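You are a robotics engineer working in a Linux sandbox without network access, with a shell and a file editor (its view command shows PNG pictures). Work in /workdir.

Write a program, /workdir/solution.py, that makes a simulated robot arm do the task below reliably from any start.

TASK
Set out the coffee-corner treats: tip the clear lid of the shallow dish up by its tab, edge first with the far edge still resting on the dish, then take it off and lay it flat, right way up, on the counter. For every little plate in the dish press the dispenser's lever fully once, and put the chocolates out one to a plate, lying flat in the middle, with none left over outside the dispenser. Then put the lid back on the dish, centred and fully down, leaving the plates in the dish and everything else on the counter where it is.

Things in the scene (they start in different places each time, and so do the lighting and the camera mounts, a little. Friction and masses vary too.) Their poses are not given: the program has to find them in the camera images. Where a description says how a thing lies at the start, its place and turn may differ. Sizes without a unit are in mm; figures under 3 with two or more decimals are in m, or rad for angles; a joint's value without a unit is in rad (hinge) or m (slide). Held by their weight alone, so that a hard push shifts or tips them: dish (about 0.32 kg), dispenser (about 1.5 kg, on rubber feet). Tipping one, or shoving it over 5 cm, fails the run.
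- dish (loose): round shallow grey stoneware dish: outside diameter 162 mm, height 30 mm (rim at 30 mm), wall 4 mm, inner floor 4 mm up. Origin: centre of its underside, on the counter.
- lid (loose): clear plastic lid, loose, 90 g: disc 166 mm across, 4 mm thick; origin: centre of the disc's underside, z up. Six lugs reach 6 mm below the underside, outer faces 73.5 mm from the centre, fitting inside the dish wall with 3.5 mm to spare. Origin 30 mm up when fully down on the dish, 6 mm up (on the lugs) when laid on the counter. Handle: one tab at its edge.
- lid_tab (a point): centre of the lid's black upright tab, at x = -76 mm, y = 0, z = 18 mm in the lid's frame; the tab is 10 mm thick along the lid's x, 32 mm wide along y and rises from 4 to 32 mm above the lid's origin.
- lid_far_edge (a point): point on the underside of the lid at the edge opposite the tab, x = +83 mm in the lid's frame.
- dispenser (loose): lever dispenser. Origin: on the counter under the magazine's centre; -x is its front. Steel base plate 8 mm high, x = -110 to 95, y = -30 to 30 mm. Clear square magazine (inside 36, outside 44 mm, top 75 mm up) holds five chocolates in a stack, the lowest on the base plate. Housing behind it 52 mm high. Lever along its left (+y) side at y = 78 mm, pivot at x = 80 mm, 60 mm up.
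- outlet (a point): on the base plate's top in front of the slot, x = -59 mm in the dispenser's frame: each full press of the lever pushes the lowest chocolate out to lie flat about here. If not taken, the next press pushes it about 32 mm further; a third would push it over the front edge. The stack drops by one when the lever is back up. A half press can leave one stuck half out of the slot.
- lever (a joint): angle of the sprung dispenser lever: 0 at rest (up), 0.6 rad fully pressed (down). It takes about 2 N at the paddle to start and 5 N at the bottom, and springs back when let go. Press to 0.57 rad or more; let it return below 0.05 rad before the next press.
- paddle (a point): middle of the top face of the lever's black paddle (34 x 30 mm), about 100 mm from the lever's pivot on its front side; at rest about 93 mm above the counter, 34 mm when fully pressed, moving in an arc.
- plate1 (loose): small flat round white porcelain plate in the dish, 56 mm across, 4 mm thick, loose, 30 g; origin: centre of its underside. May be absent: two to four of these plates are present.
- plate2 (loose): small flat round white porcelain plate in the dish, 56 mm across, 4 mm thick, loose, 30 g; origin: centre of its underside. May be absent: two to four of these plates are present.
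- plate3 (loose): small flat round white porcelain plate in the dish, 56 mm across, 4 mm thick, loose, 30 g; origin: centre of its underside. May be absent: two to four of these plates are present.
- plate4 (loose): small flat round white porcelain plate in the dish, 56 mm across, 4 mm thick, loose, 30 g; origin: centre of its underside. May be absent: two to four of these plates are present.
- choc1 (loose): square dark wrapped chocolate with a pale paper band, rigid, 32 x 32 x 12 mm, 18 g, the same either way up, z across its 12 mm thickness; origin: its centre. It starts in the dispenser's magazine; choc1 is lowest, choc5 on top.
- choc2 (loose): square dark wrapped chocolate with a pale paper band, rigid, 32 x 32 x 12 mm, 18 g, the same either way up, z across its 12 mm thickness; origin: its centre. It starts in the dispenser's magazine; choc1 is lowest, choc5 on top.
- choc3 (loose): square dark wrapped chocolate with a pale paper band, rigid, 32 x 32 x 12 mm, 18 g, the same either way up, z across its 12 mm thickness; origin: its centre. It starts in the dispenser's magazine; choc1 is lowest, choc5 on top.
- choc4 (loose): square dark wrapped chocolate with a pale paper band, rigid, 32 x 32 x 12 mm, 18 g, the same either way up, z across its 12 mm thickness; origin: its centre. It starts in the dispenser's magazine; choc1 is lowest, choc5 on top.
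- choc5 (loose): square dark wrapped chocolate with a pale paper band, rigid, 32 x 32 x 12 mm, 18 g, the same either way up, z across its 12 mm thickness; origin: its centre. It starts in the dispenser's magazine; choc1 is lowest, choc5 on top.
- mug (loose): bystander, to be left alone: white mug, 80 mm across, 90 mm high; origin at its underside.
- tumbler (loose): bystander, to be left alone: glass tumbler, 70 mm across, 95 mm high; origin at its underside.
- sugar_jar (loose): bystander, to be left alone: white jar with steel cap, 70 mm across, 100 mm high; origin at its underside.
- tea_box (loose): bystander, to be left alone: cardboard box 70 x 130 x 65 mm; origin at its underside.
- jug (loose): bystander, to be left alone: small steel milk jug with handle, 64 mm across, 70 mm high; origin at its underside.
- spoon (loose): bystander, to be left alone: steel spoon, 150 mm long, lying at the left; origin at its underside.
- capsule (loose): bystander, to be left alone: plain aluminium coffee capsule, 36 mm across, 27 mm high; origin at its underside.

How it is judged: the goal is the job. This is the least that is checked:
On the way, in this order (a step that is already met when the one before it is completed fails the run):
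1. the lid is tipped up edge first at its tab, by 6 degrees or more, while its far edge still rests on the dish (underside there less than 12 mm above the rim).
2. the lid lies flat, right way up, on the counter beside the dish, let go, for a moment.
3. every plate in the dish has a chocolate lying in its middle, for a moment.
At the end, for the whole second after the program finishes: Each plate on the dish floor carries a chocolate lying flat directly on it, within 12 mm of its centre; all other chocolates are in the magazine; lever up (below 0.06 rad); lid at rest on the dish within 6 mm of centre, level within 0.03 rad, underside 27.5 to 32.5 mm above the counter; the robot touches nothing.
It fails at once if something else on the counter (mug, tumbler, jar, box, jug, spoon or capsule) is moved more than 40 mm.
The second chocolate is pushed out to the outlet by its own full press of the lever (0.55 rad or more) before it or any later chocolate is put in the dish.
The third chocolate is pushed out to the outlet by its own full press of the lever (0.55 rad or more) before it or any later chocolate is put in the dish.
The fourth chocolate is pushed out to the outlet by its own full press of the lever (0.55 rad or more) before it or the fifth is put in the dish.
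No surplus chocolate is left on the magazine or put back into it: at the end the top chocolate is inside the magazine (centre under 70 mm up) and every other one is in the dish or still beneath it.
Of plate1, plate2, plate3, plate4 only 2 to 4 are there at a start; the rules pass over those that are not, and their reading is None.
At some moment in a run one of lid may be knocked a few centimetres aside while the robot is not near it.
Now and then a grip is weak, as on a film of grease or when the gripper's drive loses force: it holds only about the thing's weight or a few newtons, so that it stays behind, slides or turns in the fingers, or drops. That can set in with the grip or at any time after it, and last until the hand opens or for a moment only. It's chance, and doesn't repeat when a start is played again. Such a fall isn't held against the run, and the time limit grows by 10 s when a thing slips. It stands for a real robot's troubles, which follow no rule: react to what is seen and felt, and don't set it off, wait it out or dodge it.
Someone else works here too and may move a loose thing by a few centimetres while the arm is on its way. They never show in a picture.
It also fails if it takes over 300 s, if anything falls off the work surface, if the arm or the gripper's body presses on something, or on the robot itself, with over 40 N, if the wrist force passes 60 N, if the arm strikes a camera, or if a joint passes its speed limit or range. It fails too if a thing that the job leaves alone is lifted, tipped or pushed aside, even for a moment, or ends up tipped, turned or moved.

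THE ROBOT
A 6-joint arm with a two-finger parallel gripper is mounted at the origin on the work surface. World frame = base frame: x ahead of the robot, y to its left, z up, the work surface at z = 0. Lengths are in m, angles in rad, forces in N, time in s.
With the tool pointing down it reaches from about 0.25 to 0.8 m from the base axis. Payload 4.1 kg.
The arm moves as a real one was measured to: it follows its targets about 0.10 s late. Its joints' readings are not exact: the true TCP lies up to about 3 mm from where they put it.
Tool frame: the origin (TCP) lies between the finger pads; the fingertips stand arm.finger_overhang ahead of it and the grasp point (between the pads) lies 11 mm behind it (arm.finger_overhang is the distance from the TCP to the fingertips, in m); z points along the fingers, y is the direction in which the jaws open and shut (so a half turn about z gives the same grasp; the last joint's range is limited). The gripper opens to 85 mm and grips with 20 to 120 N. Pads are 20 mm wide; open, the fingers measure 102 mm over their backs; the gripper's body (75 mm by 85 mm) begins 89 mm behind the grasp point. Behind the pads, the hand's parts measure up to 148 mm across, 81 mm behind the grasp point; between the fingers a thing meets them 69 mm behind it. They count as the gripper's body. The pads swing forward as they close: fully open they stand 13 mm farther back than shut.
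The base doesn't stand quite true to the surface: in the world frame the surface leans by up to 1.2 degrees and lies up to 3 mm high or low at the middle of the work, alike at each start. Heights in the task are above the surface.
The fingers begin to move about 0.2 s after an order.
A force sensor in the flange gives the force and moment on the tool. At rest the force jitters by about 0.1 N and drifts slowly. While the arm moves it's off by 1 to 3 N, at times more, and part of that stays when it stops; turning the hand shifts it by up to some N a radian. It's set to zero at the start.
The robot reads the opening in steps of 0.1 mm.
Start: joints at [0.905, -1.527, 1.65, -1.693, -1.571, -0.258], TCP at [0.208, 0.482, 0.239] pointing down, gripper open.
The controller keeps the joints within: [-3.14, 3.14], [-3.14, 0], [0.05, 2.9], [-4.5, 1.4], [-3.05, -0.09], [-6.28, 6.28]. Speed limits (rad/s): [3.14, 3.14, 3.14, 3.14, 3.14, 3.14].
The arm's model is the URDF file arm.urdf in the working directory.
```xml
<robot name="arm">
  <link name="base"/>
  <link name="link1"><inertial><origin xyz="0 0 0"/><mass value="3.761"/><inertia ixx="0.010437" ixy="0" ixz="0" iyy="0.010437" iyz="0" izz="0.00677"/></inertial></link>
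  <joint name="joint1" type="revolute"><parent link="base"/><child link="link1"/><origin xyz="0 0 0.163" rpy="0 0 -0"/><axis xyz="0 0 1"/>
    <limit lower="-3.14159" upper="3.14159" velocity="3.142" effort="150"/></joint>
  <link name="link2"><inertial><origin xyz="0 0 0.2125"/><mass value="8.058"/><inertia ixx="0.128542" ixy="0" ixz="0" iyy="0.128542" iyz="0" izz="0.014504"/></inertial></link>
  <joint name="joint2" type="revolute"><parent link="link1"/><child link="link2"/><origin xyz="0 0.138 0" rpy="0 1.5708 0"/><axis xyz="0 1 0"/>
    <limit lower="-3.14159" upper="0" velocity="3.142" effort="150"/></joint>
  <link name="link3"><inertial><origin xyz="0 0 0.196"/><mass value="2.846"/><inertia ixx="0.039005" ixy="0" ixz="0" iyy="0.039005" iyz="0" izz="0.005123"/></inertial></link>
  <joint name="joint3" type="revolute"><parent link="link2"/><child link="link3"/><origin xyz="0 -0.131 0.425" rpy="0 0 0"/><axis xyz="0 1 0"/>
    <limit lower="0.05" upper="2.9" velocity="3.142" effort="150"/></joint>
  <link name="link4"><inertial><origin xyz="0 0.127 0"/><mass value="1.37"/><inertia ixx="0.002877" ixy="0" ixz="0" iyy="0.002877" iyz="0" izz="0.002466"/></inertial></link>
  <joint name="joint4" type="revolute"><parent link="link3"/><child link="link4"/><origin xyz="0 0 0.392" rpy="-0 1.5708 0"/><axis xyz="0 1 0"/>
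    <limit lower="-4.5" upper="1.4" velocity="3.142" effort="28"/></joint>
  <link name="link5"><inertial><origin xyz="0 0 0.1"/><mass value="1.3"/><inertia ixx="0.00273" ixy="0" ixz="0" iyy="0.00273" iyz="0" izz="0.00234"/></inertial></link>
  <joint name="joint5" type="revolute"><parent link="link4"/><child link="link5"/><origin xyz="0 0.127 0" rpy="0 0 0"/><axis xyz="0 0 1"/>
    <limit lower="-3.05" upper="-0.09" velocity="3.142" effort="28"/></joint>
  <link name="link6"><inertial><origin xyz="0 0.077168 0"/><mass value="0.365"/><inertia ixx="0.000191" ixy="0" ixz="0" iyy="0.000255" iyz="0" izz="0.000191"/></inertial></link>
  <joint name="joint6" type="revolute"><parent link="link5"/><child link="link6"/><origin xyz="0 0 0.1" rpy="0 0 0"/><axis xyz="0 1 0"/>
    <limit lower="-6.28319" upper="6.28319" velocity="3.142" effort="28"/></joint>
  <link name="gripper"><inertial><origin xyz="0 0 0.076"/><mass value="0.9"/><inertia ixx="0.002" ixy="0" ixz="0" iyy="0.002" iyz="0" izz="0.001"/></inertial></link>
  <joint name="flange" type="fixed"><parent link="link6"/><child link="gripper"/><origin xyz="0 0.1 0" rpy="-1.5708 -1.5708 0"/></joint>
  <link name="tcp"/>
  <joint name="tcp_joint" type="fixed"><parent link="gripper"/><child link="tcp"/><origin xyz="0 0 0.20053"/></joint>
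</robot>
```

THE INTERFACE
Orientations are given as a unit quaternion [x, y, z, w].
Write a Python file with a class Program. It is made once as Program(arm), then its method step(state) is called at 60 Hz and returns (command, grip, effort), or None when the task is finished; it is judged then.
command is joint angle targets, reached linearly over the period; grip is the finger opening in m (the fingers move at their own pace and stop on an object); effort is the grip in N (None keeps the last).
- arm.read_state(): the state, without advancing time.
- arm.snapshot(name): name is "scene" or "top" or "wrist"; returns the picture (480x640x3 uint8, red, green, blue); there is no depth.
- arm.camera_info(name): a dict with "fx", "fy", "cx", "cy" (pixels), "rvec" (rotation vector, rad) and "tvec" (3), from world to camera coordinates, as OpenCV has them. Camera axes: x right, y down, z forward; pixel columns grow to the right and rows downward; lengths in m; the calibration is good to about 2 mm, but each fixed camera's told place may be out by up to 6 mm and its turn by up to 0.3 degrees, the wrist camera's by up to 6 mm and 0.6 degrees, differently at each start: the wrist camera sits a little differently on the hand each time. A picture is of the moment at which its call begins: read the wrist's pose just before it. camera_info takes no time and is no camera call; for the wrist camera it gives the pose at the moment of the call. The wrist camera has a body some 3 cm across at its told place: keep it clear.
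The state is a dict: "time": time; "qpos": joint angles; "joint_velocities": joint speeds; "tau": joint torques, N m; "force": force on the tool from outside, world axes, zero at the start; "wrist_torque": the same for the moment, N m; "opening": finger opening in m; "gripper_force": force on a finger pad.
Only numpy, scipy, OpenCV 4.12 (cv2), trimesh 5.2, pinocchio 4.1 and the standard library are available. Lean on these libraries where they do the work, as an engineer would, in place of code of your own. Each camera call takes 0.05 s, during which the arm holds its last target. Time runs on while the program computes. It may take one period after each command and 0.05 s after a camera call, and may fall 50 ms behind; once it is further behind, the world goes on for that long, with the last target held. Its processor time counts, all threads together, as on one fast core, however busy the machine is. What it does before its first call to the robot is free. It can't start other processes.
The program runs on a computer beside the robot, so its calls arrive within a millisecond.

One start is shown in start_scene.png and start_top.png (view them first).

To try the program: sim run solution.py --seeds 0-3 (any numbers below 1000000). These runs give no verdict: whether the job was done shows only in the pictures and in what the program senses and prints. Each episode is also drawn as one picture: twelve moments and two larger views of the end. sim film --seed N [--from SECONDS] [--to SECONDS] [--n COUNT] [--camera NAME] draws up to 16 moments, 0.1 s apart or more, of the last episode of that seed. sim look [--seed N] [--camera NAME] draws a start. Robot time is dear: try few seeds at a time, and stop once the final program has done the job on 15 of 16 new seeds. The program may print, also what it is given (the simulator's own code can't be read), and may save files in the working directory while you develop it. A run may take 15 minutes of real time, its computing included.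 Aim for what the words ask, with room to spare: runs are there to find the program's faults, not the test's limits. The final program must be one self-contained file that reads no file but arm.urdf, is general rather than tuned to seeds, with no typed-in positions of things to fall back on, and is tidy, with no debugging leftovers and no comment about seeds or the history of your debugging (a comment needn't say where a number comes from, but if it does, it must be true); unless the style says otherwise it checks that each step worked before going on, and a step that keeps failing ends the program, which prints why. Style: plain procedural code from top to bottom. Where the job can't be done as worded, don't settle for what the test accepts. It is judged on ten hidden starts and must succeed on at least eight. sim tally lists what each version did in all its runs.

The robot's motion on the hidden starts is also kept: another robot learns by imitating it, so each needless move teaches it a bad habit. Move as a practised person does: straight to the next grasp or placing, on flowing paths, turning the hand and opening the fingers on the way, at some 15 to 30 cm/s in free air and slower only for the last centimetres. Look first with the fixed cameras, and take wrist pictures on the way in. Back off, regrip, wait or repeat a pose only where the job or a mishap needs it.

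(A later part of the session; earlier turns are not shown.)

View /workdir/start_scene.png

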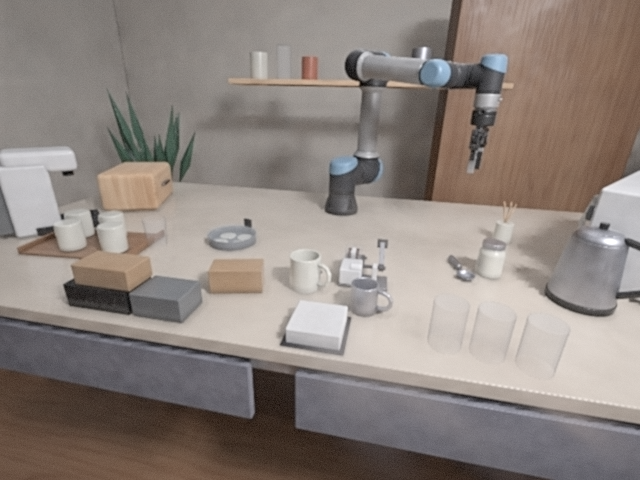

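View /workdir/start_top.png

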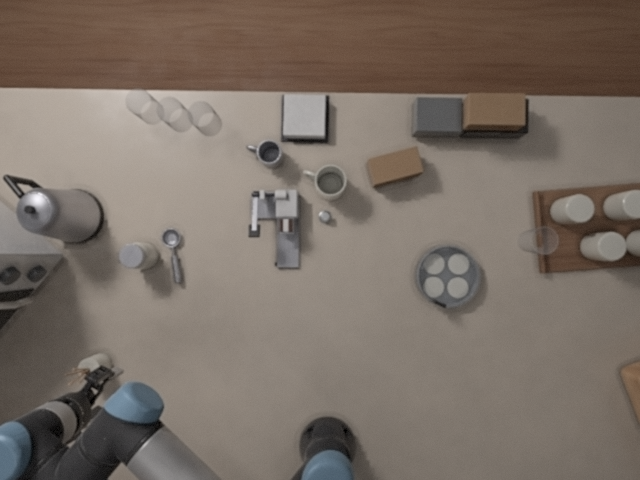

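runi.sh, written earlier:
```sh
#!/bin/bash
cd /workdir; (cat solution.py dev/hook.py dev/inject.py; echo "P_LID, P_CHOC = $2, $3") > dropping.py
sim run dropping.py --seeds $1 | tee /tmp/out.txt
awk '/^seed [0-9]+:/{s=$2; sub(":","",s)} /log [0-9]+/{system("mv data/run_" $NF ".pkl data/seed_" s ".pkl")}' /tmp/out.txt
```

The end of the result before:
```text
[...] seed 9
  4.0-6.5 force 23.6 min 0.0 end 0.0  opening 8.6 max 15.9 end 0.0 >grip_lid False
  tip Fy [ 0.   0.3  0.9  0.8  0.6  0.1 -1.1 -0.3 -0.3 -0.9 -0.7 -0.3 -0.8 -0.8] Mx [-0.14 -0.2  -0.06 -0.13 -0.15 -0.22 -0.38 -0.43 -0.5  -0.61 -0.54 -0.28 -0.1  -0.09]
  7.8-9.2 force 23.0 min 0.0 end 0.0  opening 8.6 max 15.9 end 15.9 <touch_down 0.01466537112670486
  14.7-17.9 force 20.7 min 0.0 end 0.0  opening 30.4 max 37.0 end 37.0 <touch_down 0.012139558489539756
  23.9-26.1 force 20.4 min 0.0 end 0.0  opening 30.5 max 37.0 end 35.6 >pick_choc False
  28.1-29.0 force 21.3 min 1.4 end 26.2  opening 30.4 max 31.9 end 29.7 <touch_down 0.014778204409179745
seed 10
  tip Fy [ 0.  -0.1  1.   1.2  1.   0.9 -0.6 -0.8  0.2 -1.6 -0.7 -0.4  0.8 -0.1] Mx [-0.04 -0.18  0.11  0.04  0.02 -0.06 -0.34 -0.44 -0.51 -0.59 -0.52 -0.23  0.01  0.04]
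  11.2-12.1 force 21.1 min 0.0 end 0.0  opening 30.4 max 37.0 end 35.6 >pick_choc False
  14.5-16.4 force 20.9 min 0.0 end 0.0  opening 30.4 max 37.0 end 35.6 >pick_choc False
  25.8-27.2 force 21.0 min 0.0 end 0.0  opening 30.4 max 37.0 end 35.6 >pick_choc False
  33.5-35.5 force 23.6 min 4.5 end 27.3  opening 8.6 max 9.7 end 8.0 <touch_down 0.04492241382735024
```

```bash
cd /workdir/dev; python3 - <<'E'
from ed import *
between("def touch_down(","def grasp(",'''def touch_down(height, margin, creep, slack=0.0):
    """Go down until a firm stop is felt; return its height, or None if there was none.

    The stop is expected within margin of the height, but may come up to slack sooner.
    """
    if not (yield from lower_to(height + margin + slack, CAREFUL, early=0.15)):
        return robot.goal[2] - 0.002
    if slack:
        stroke(make_pose(z=-slack), GENTLE)
    stroke(make_pose(z=-2 * margin), creep, delay=max(0.0, time_left() - 0.15))
    until = robot.clock + time_left() + LAG
    while robot.clock < until:
        yield from tick()
        if robot.pushes[-1] - np.median(robot.pushes[:-4]) > 4:
            felt = hand_now()[2]
            stop_at(np.r_[robot.goal[:2], felt, robot.goal[3:]])
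            return felt
    return None


''')
rep("FAST, VERTICAL, CAREFUL = 0.28, 0.2, 0.1","FAST, VERTICAL, CAREFUL, GENTLE = 0.28, 0.2, 0.1, 0.028")
rep("    robot.held = None\n    robot.camera_fix","    robot.held, robot.pushes = None, []\n    robot.camera_fix")
between("def tick():","def wait(",'''def tick():
    """Let one period pass, minding the upward force and the thing in the hand."""
    yield
    robot.pushes = robot.pushes[-15:] + [robot.state["force"][2]]
    if robot.held:
        robot.held.loosened |= robot.state["gripper_force"] < 0.7 * GRIP_FORCE
        if robot.state["opening"] < robot.held.width - 0.004:
            raise Slipped


''')
rep("slid=0.0)","slid=0.0, loosened=False)")
rep("""        if robot.state["gripper_force"] > GRIP_FORCE / 4 and before - robot.state["opening"] < 0.0003:""","""        if robot.state["gripper_force"] > 0.5 and before - robot.state["opening"] < 0.0003:""")
between("def tab_shift","def bluer_than",'''def tab_shift(view, axis, around=0.0):
    """How far the held tab is from where it is thought to be along one axis of the hand, by the foot of its end."""
    view = SimpleNamespace(**{**vars(view), "matrix": view.matrix @ view.hand, "seen": np.ones_like(view.seen)})
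    foot = placed(robot.held.in_hand, [TAB_X, 0, 0.004]) + lines_mm((16, 4, 0), (16, -4, 0))
    direction = np.eye(6)[axis]
    shift, agreement = fit_edges(view, [(-view.light, 0.1, foot)], around * direction, 0.01 * direction, (11, 4, 2))
    return shift[axis] if agreement > 0.5 else 0.0


''')
rep("slid = -tab_shift(view, axis=2)","slid = -tab_shift(view, axis=2, around=-0.01)")
rep("""    felt = yield from touch_down(wanted, 0.003, 0.01)
""","""    slack = TAB_TOP - TAB_GRIP_Z if robot.held.loosened else robot.held.slid + 0.006
    felt = yield from touch_down(wanted, 0.002, 0.01, slack)
""")
rep("lambda: hand_for(aim()), see, above=0.03","lambda: hand_for(aim()), see, above=0.04")
rep("touch_down(aim()[2], 0.003, 0.01)","touch_down(aim()[2], 0.002, 0.01, slack=0.007)")
rep("touch_down(PADDLE_DOWN, 0.005, 0.02)","touch_down(PADDLE_DOWN, 0.004, 0.02)")
rep("0.098, 0.0365 ","0.098, 0.036  ")
rep("hanging = hand[2] - lid[2] + LUG + robot.held.slid","hanging = hand[2] - lid[2] + LUG + max(robot.held.slid, 0.015 * robot.held.loosened)")
done()
E
sed -i 's/so.tab_shift(v,2)/so.tab_shift(v,2,-.01)/' replay.py; for s in 8 10 9 7; do python3 replay.py $s | grep dx | cut -c1-32 | tr '\n' '|'; echo; done; sed -i 's/0, 1.7 if lid/0, 1.6 if lid/' inject.py; ./runi.sh 8,11,15 0.75 0.3; python3 ends.py 8 11 15
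```

View /workdir/pics/ends.png

```text
2.82 wrist  dx -0.8 dz 2.6|3.63 wrist  dx 0.3 dz -1.1|4.97 wrist  dx 3.7 dz -12.8|
2.97 wrist  dx -0.8 dz 2.6|3.78 wrist  dx -0.1 dz 0.1|5.17 wrist  dx -0.1 dz 0.2|33.55 wrist  dx -0.1 dz 0.3|34.77 wrist  dx 1.8 dz -5.9 dish|
4.05 wrist  dx -0.6 dz 2.0|4.87 wrist  dx 0.0 dz -0.2|7.83 wrist  dx 0.0 dz 0.0|8.37 wrist  dx 0.0 dz 0.0|32.00 wrist  dx -0.5 dz 1.7|33.15 wrist  dx -0.0 dz -0.0 dis|
4.20 wrist  dx -0.6 dz 1.9|5.02 wrist  dx -0.0 dz -0.0|6.37 wrist  dx -0.1 dz 0.1|45.40 wrist  dx 1.0 dz -3.3|46.77 wrist  dx -0.0 dz 0.0 dish|47.28 wrist  dx -0.1 dz 0.2 dish|47.63 wrist  dx 0.0 dz -0.1 dish|
seed 8: ran (14.01 s, 0.07 s of it while the program computed)
  peaks (forces smoothed over 0.04 s; joint_speed as a share of its limit): {'wrist_N': 3.65, 'joint_speed': 0.31}
  printed:
    log 547776542379
      (drop of 0.01 at 3.4, 0.5 s after the grip)
    the lid slipped
      (drop of 0.01 at 6.3, 0.9 s after the grip)
    the lid slipped
      (drop of 0.01 at 9.4, 1.2 s after the grip)
    the lid slipped
      (drop of 0.01 at 12.0, 0.2 s after the grip)
    the lid slipped
    giving up: the lid cannot be laid on the counter
seed 11: ran (44.98 s)
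  peaks (forces smoothed over 0.04 s; joint_speed as a share of its limit): {'wrist_N': 15.55, 'joint_speed': 0.52}; upsets: ['lid knocked at 32.8 s']
  printed:
    log 547728398777
      (drop of 0.01 at 5.0, 1.1 s after the grip)
    the lid slipped
      (drop of 0.01 at 7.9, 0.5 s after the grip)
    the lid slipped
      (drop of 0.031 at 20.0, 1.1 s after the grip)
    the chocolate slipped
    the lid is not seated
    done: 2 plates served
seed 15: ran (47.32 s, 0.05 s of it while the program computed)
  peaks (forces smoothed over 0.04 s; joint_speed as a share of its limit): {'wrist_N': 14.58, 'joint_speed': 0.52}; upsets: ['lid knocked at 33.8 s']
  printed:
    log 547612657585
      (drop of 0.01 at 6.1, 0.5 s after the grip)
    the lid slipped
      (drop of 0.01 at 8.8, 0.7 s after the grip)
    the lid slipped
      (drop of 0.01 at 12.0, 1.2 s after the grip)
    the lid slipped
    done: 2 plates served
seed 8 drawn, picture: /workdir/pics/film_40_8.png
seed 11 drawn, picture: /workdir/pics/film_40_11.png
seed 15 drawn, picture: /workdir/pics/film_40_15.png
3 run
```

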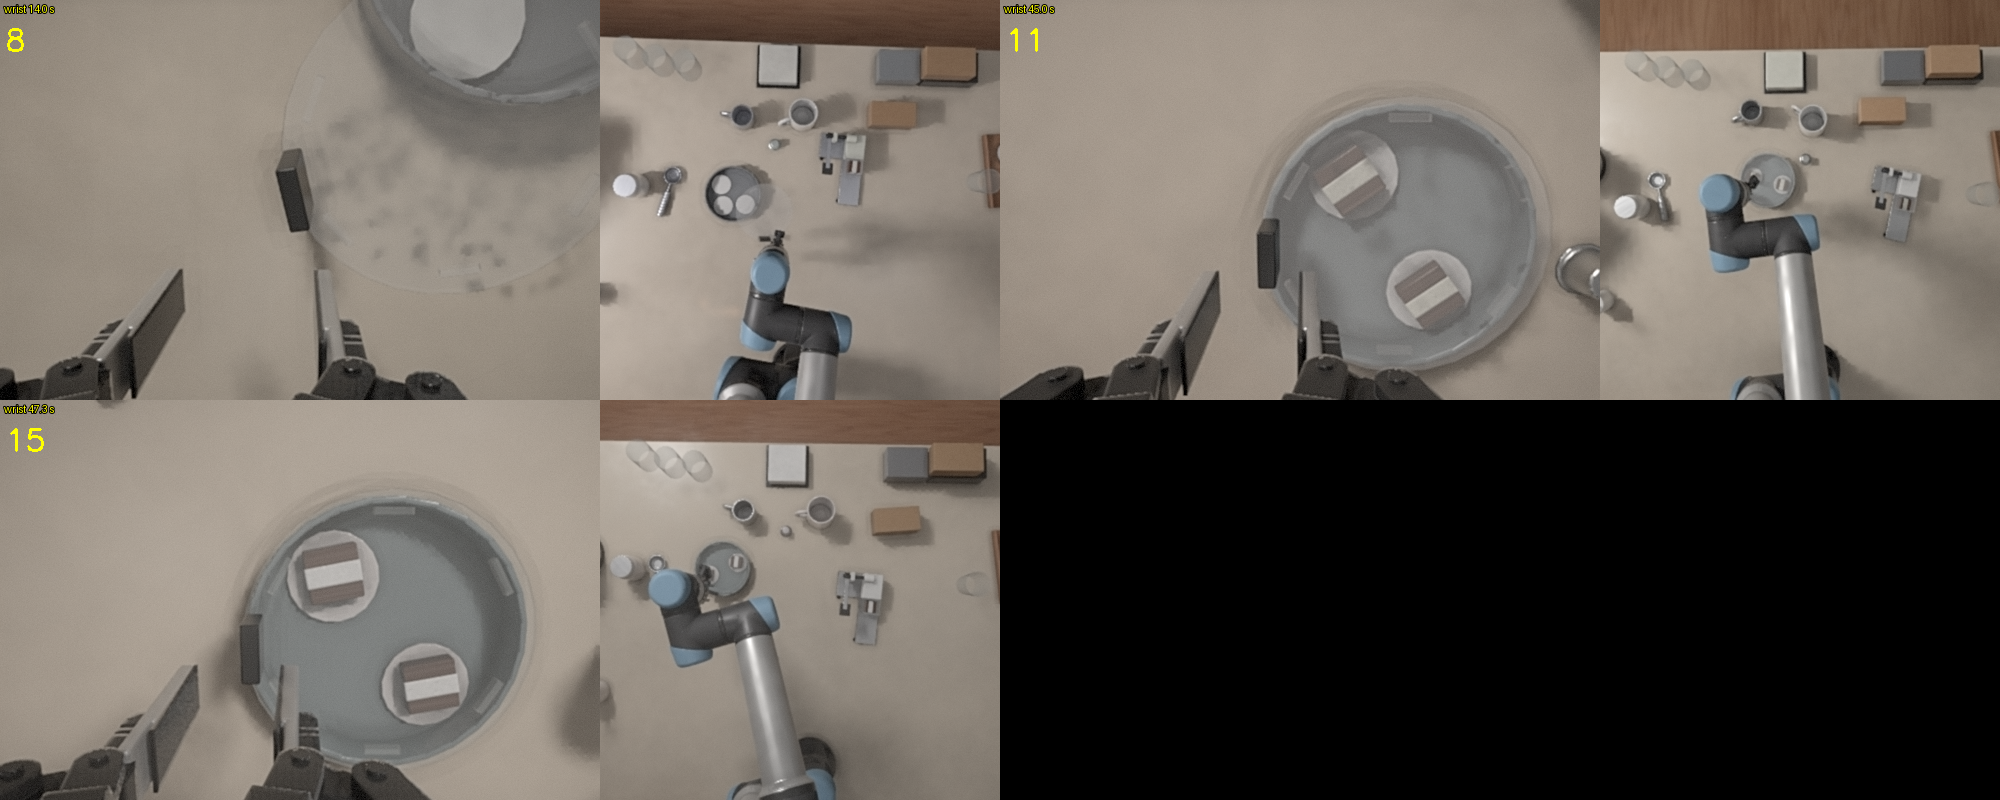

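```bash
cd /workdir/dev; python3 show.py 11 35 45 | sed 's/np.float64//g;s/array//g'; python3 grips.py 11 15; python3 show.py 11 4 12 | grep "<" | sed 's/np.float64//g;s/array//g'; python3 show.py 11 37 45 >/dev/null
```

View /workdir/pics/w0.png

```text
       see_lid [ 0.3331  0.0351  0.006   0.      0.     -0.8599] 0.0
       see_lid [ 0.3331  0.0351  0.006   0.      0.     -0.8599] 0.0
       see_lid [ 0.3331  0.0351  0.006   0.      0.     -0.8599] 0.0
       see_lid [ 0.3331  0.0351  0.006   0.      0.     -0.8599] 0.0
       see_lid [ 0.3208  0.0622  0.006   0.      0.     -1.3067] 0.0
       see_lid [ 0.3206  0.0627  0.006   0.      0.     -1.4511] 0.0
       see_lid [ 0.3331  0.0351  0.006   0.      0.     -0.8599] 0.0
       see_lid [ 0.3331  0.0351  0.006   0.      0.     -0.8599] 0.0
       see_lid [ 0.3331  0.0351  0.006   0.      0.     -0.8599] 0.0
       see_lid [ 0.3331  0.0351  0.006   0.      0.     -0.8599] 0.0
       see_lid [ 0.3192  0.068   0.0059  0.      0.     -0.8626] 0.96
       see_lid [ 0.3199  0.0693  0.006   0.      0.     -0.8202] 0.0
       see_lid [ 0.32    0.0687  0.006   0.      0.     -0.8766] 0.63
       see_lid [ 0.3223  0.0714  0.006   0.      0.     -0.8219] 0.63
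       see_lid [ 0.3226  0.071   0.006   0.      0.     -0.861 ] 0.65
36.67 <approach (True, ([0.3226, 0.071 , 0.065 , 0.    , 0.    , 0.7098]))
37.72 <grasp (True, ([0.3226, 0.071 , 0.015 , 0.    , 0.    , 0.7098]))
       tab_shift [-0.0042  0.      0.      0.      0.      0.    ] 1.0
37.72 <grip_lid (None, ([0.3226, 0.071 , 0.015 , 0.    , 0.    , 0.7098]))
       tab_shift [0.     0.     0.0003 0.     0.     0.    ] 1.0
       fit [0.5536 0.1334 0.0001 0.     0.     0.    ] 0.74
       fit [0.5537 0.1334 0.0001 0.     0.     0.    ] 0.66
       fit [0.5537 0.1334 0.0001 0.     0.     0.    ] 0.66
       fit [0.5537 0.1334 0.0001 0.     0.     0.    ] 0.66
38.97 <approach (True, ([0.5073, 0.1938, 0.079 , 0.    , 0.    , 0.7098]))
38.97 >touch_down [(0.039), 0.002, 0.01, 0.006]
39.58 <touch_down ((0.043790766076467945), ([0.5073, 0.1938, 0.0438, 0.    , 0.    , 0.7098]))
40.13 <set_lid_down ((0.004790766076467945), ([0.5073, 0.1938, 0.1038, 0.    , 0.    , 0.7098]))
       see_lid [ 0.5038  0.191   0.0299  0.      0.     -0.8587] 0.92
       see_lid [ 0.504   0.1909  0.03    0.      0.     -0.8625] 0.9
       see_lid [ 0.5039  0.191   0.03    0.      0.     -0.8588] 1.0
       fit [0.5531 0.1329 0.0004 0.     0.     0.    ] 0.64
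       fit [ 0.5503  0.1339 -0.0001  0.      0.      0.    ] 0.62
       fit [0.5531 0.1331 0.0003 0.     0.     0.    ] 0.63
       fit [0.5531 0.1329 0.0005 0.     0.     0.    ] 0.65
       see_lid [ 0.5041  0.191   0.03    0.      0.     -0.8583] 0.92
       see_lid [ 0.5042  0.1909  0.03    0.      0.     -0.8567] 0.9
       see_lid [ 0.5041  0.1911  0.03    0.      0.     -0.8585] 1.0
40.62 <approach (True, ([0.5041, 0.1911, 0.089 , 0.    , 0.    , 0.7122]))
41.67 <grasp (True, ([0.5041, 0.1911, 0.039 , 0.    , 0.    , 0.7122]))
       tab_shift [-0.0005  0.      0.      0.      0.      0.    ] 1.0
41.67 <grip_lid (None, ([0.5041, 0.1911, 0.039 , 0.    , 0.    , 0.7122]))
       tab_shift [ 0.      0.     -0.0003  0.      0.      0.    ] 1.0
       fit [0.5526 0.1336 0.0002 0.     0.     0.    ] 0.52
       fit [0.5528 0.1328 0.0003 0.     0.     0.    ] 0.78
       fit [0.5526 0.1334 0.0006 0.     0.     0.    ] 0.56
       fit [0.5526 0.1335 0.0003 0.     0.     0.    ] 0.53
41.88 <approach (True, ([0.5035, 0.1907, 0.079 , 0.    , 0.    , 0.7122]))
41.88 >touch_down [(0.039), 0.002, 0.01, 0.006]
42.82 <touch_down ((0.039054139758474396), ([0.5035, 0.1907, 0.0391, 0.    , 0.    , 0.7122]))
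43.37 <set_lid_down ((5.413975847439606e-05), ([0.5035, 0.1907, 0.0991, 0.    , 0.    , 0.7122]))
       see_lid [ 0.5035  0.1905  0.0299  0.      0.     -0.8569] 0.89
       see_lid [ 0.5037  0.1904  0.03    0.      0.     -0.8601] 0.86
       see_lid [ 0.5035  0.1906  0.0299  0.      0.     -0.857 ] 1.0
seed 11
  3.9-5.7 force 23.6 min 0.0 end 0.0  opening 8.6 max 15.9 end 0.0 >grip_lid False
  tip Fy [ 0.   0.3  1.6  0.9  1.2  0.7  0.8 -0.7 -0.9 -1.7 -1.7  0.4  1.   1.4] Mx [-0.13 -0.17 -0.05 -0.07  0.04 -0.02 -0.31 -0.47 -0.51 -0.57 -0.5  -0.22  0.01  0.07]
  7.3-8.6 force 21.7 min 0.0 end 0.0  opening 9.2 max 15.9 end 0.0 >grip_lid False
  tip Fy [ 0.  -0.6 -0.4 -0.4 -1.  -0.9 -1.8 -2.2 -1.9 -3.2 -1.5 -1.2 -1.5 -0.7] Mx [-0.23 -0.36 -0.19 -0.24 -0.23 -0.4  -0.65 -0.46 -0.41 -0.56 -0.37 -0.26 -0.31 -0.11]
  9.9-13.1 force 21.8 min 19.3 end 19.6  opening 9.2 max 9.2 end 8.8 <touch_down 0.016260327356424284
  tip Fy [ 0.  -0.2 -0.7 -1.8 -0.9 -1.5 -2.5 -2.7 -2.8 -3.6 -3.5 -2.1  0.  -1.3] Mx [-0.22 -0.32 -0.15 -0.22 -0.25 -0.46 -0.65 -0.68 -0.65 -0.73 -0.5  -0.21  0.07  0.13]
  18.9-20.4 force 20.7 min 0.0 end 0.0  opening 30.5 max 37.0 end 35.6 >pick_choc False
  41.7-42.8 force 21.5 min 19.5 end 21.1  opening 8.9 max 8.9 end 8.8 <touch_down 0.039054139758474396
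seed 15
  5.6-6.8 force 23.7 min 0.0 end 0.0  opening 8.5 max 15.9 end 0.0 >grip_lid False
  tip Fy [ 0.   0.1  0.6  2.4  1.7  1.6  0.4 -0.3  0.1  0.5  0.3  0.5 -0.4  1.9] Mx [-0.13 -0.23 -0.07  0.08  0.05 -0.04 -0.4  -0.37 -0.44 -0.51 -0.47 -0.47 -0.58 -0.03]
  8.2-9.6 force 23.6 min 0.0 end 0.0  opening 8.6 max 15.9 end 0.0 >grip_lid False
  tip Fy [ 0.  -0.   1.1  0.4  1.3  0.3  0.2 -0.9 -0.6 -2.  -1.7 -0.4  0.4  0.5] Mx [-0.04 -0.16  0.08  0.12  0.07 -0.01 -0.35 -0.43 -0.45 -0.58 -0.53 -0.28 -0.    0.11]
  10.8-12.7 force 23.5 min 0.0 end 0.0  opening 8.6 max 15.9 end 0.0 >grip_lid False
  tip Fy [ 0.   0.   0.3  1.   0.5  0.1 -1.2 -0.8 -1.2 -2.3 -1.4 -0.7 -0.4 -0.9] Mx [-0.13 -0.25 -0.07  0.1   0.05 -0.03 -0.33 -0.44 -0.49 -0.59 -0.53 -0.26 -0.04 -0.08]
4.75 <tip_lid (None, ([0.5082, 0.1843, 0.0793, 0.2618, 0.    , 0.7066]))
6.27 <approach (True, ([0.5059, 0.1862, 0.092 , 0.    , 0.    , 0.7129]))
7.33 <grasp (True, ([0.5059, 0.1862, 0.039 , 0.    , 0.    , 0.7129]))
7.33 <grip_lid (None, ([0.5059, 0.1862, 0.039 , 0.    , 0.    , 0.7129]))
8.15 <tip_lid (None, ([0.511 , 0.1804, 0.0793, 0.2618, 0.    , 0.7129]))
8.80 <approach (True, ([0.5082, 0.183 , 0.092 , 0.    , 0.    , 0.7123]))
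9.87 <grasp (True, ([0.5082, 0.183 , 0.039 , 0.    , 0.    , 0.7123]))
9.87 <grip_lid (None, ([0.5082, 0.183 , 0.039 , 0.    , 0.    , 0.7123]))
10.68 <tip_lid (None, ([0.5132, 0.1772, 0.0793, 0.2618, 0.    , 0.7123]))
```

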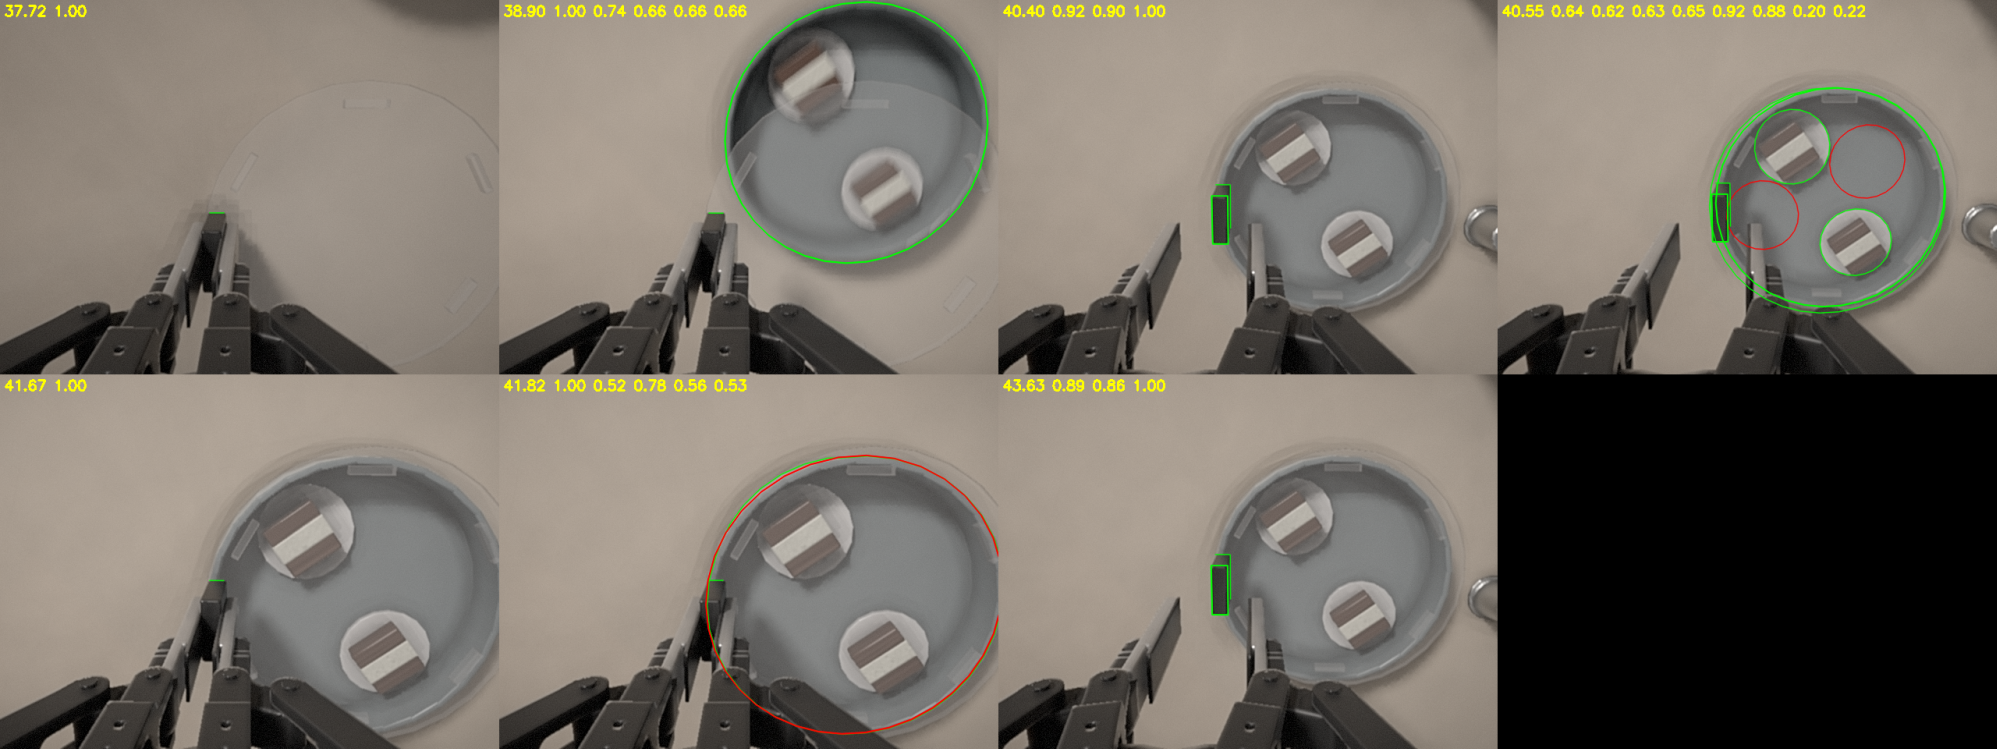

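```bash
cd /workdir/dev; cat > t11.py <<'E'
from replay import *
out=[]
for seed in sys.argv[1:]:
    P=pictures(load(seed));so.set_up_arm(Arm({'state':P[0][0][4]}));p=P[-1][0]
    robot.arm=Arm({'state':p[4],p[1]:p[2:4]});robot.held=None;robot.camera_fix=p[6];vars(scene).update(copy.deepcopy(p[7]));v=so.take_picture('wrist');so.see_lid(v,.03)
    o=cv2.resize(p[2],None,fx=2,fy=2,interpolation=cv2.INTER_CUBIC);c=cv2.resize(cv2.cvtColor(np.clip(100+(v.cool-np.median(v.cool))*1300,0,255).astype('u1'),cv2.COLOR_GRAY2RGB),None,fx=2,fy=2)
    for im in (o,c):
      for pts,col in ((so.placed(scene.lid,so.drum_mm(83,(4,))),(255,0,0)),(so.placed(scene.dish,so.DISH_RIM),(0,255,0))):
        for q in so.project(v,pts): cv2.circle(im,tuple((q*2+.5).round().astype(int)),2,col,-1)
    cv2.putText(o,seed,(500,160),0,1,(255,255,0),2);print(seed,(scene.lid-scene.dish)[:2]*1e3)
    out.append(np.vstack([o[120:820,480:1240],c[120:820,480:1240]]))
save('m3.png',np.hstack(out))
E
python3 t11.py 11 9 10; cd ..; sim film --seed 11 --from 41 --to 44.9 --n 4 --camera scene
```

View /workdir/pics/m3.png

```text
11 [0.5039 0.3012]
9 [-0.4337  0.8513]
10 [0.7728 0.774 ]
picture: /workdir/pics/part_1_11.png
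```

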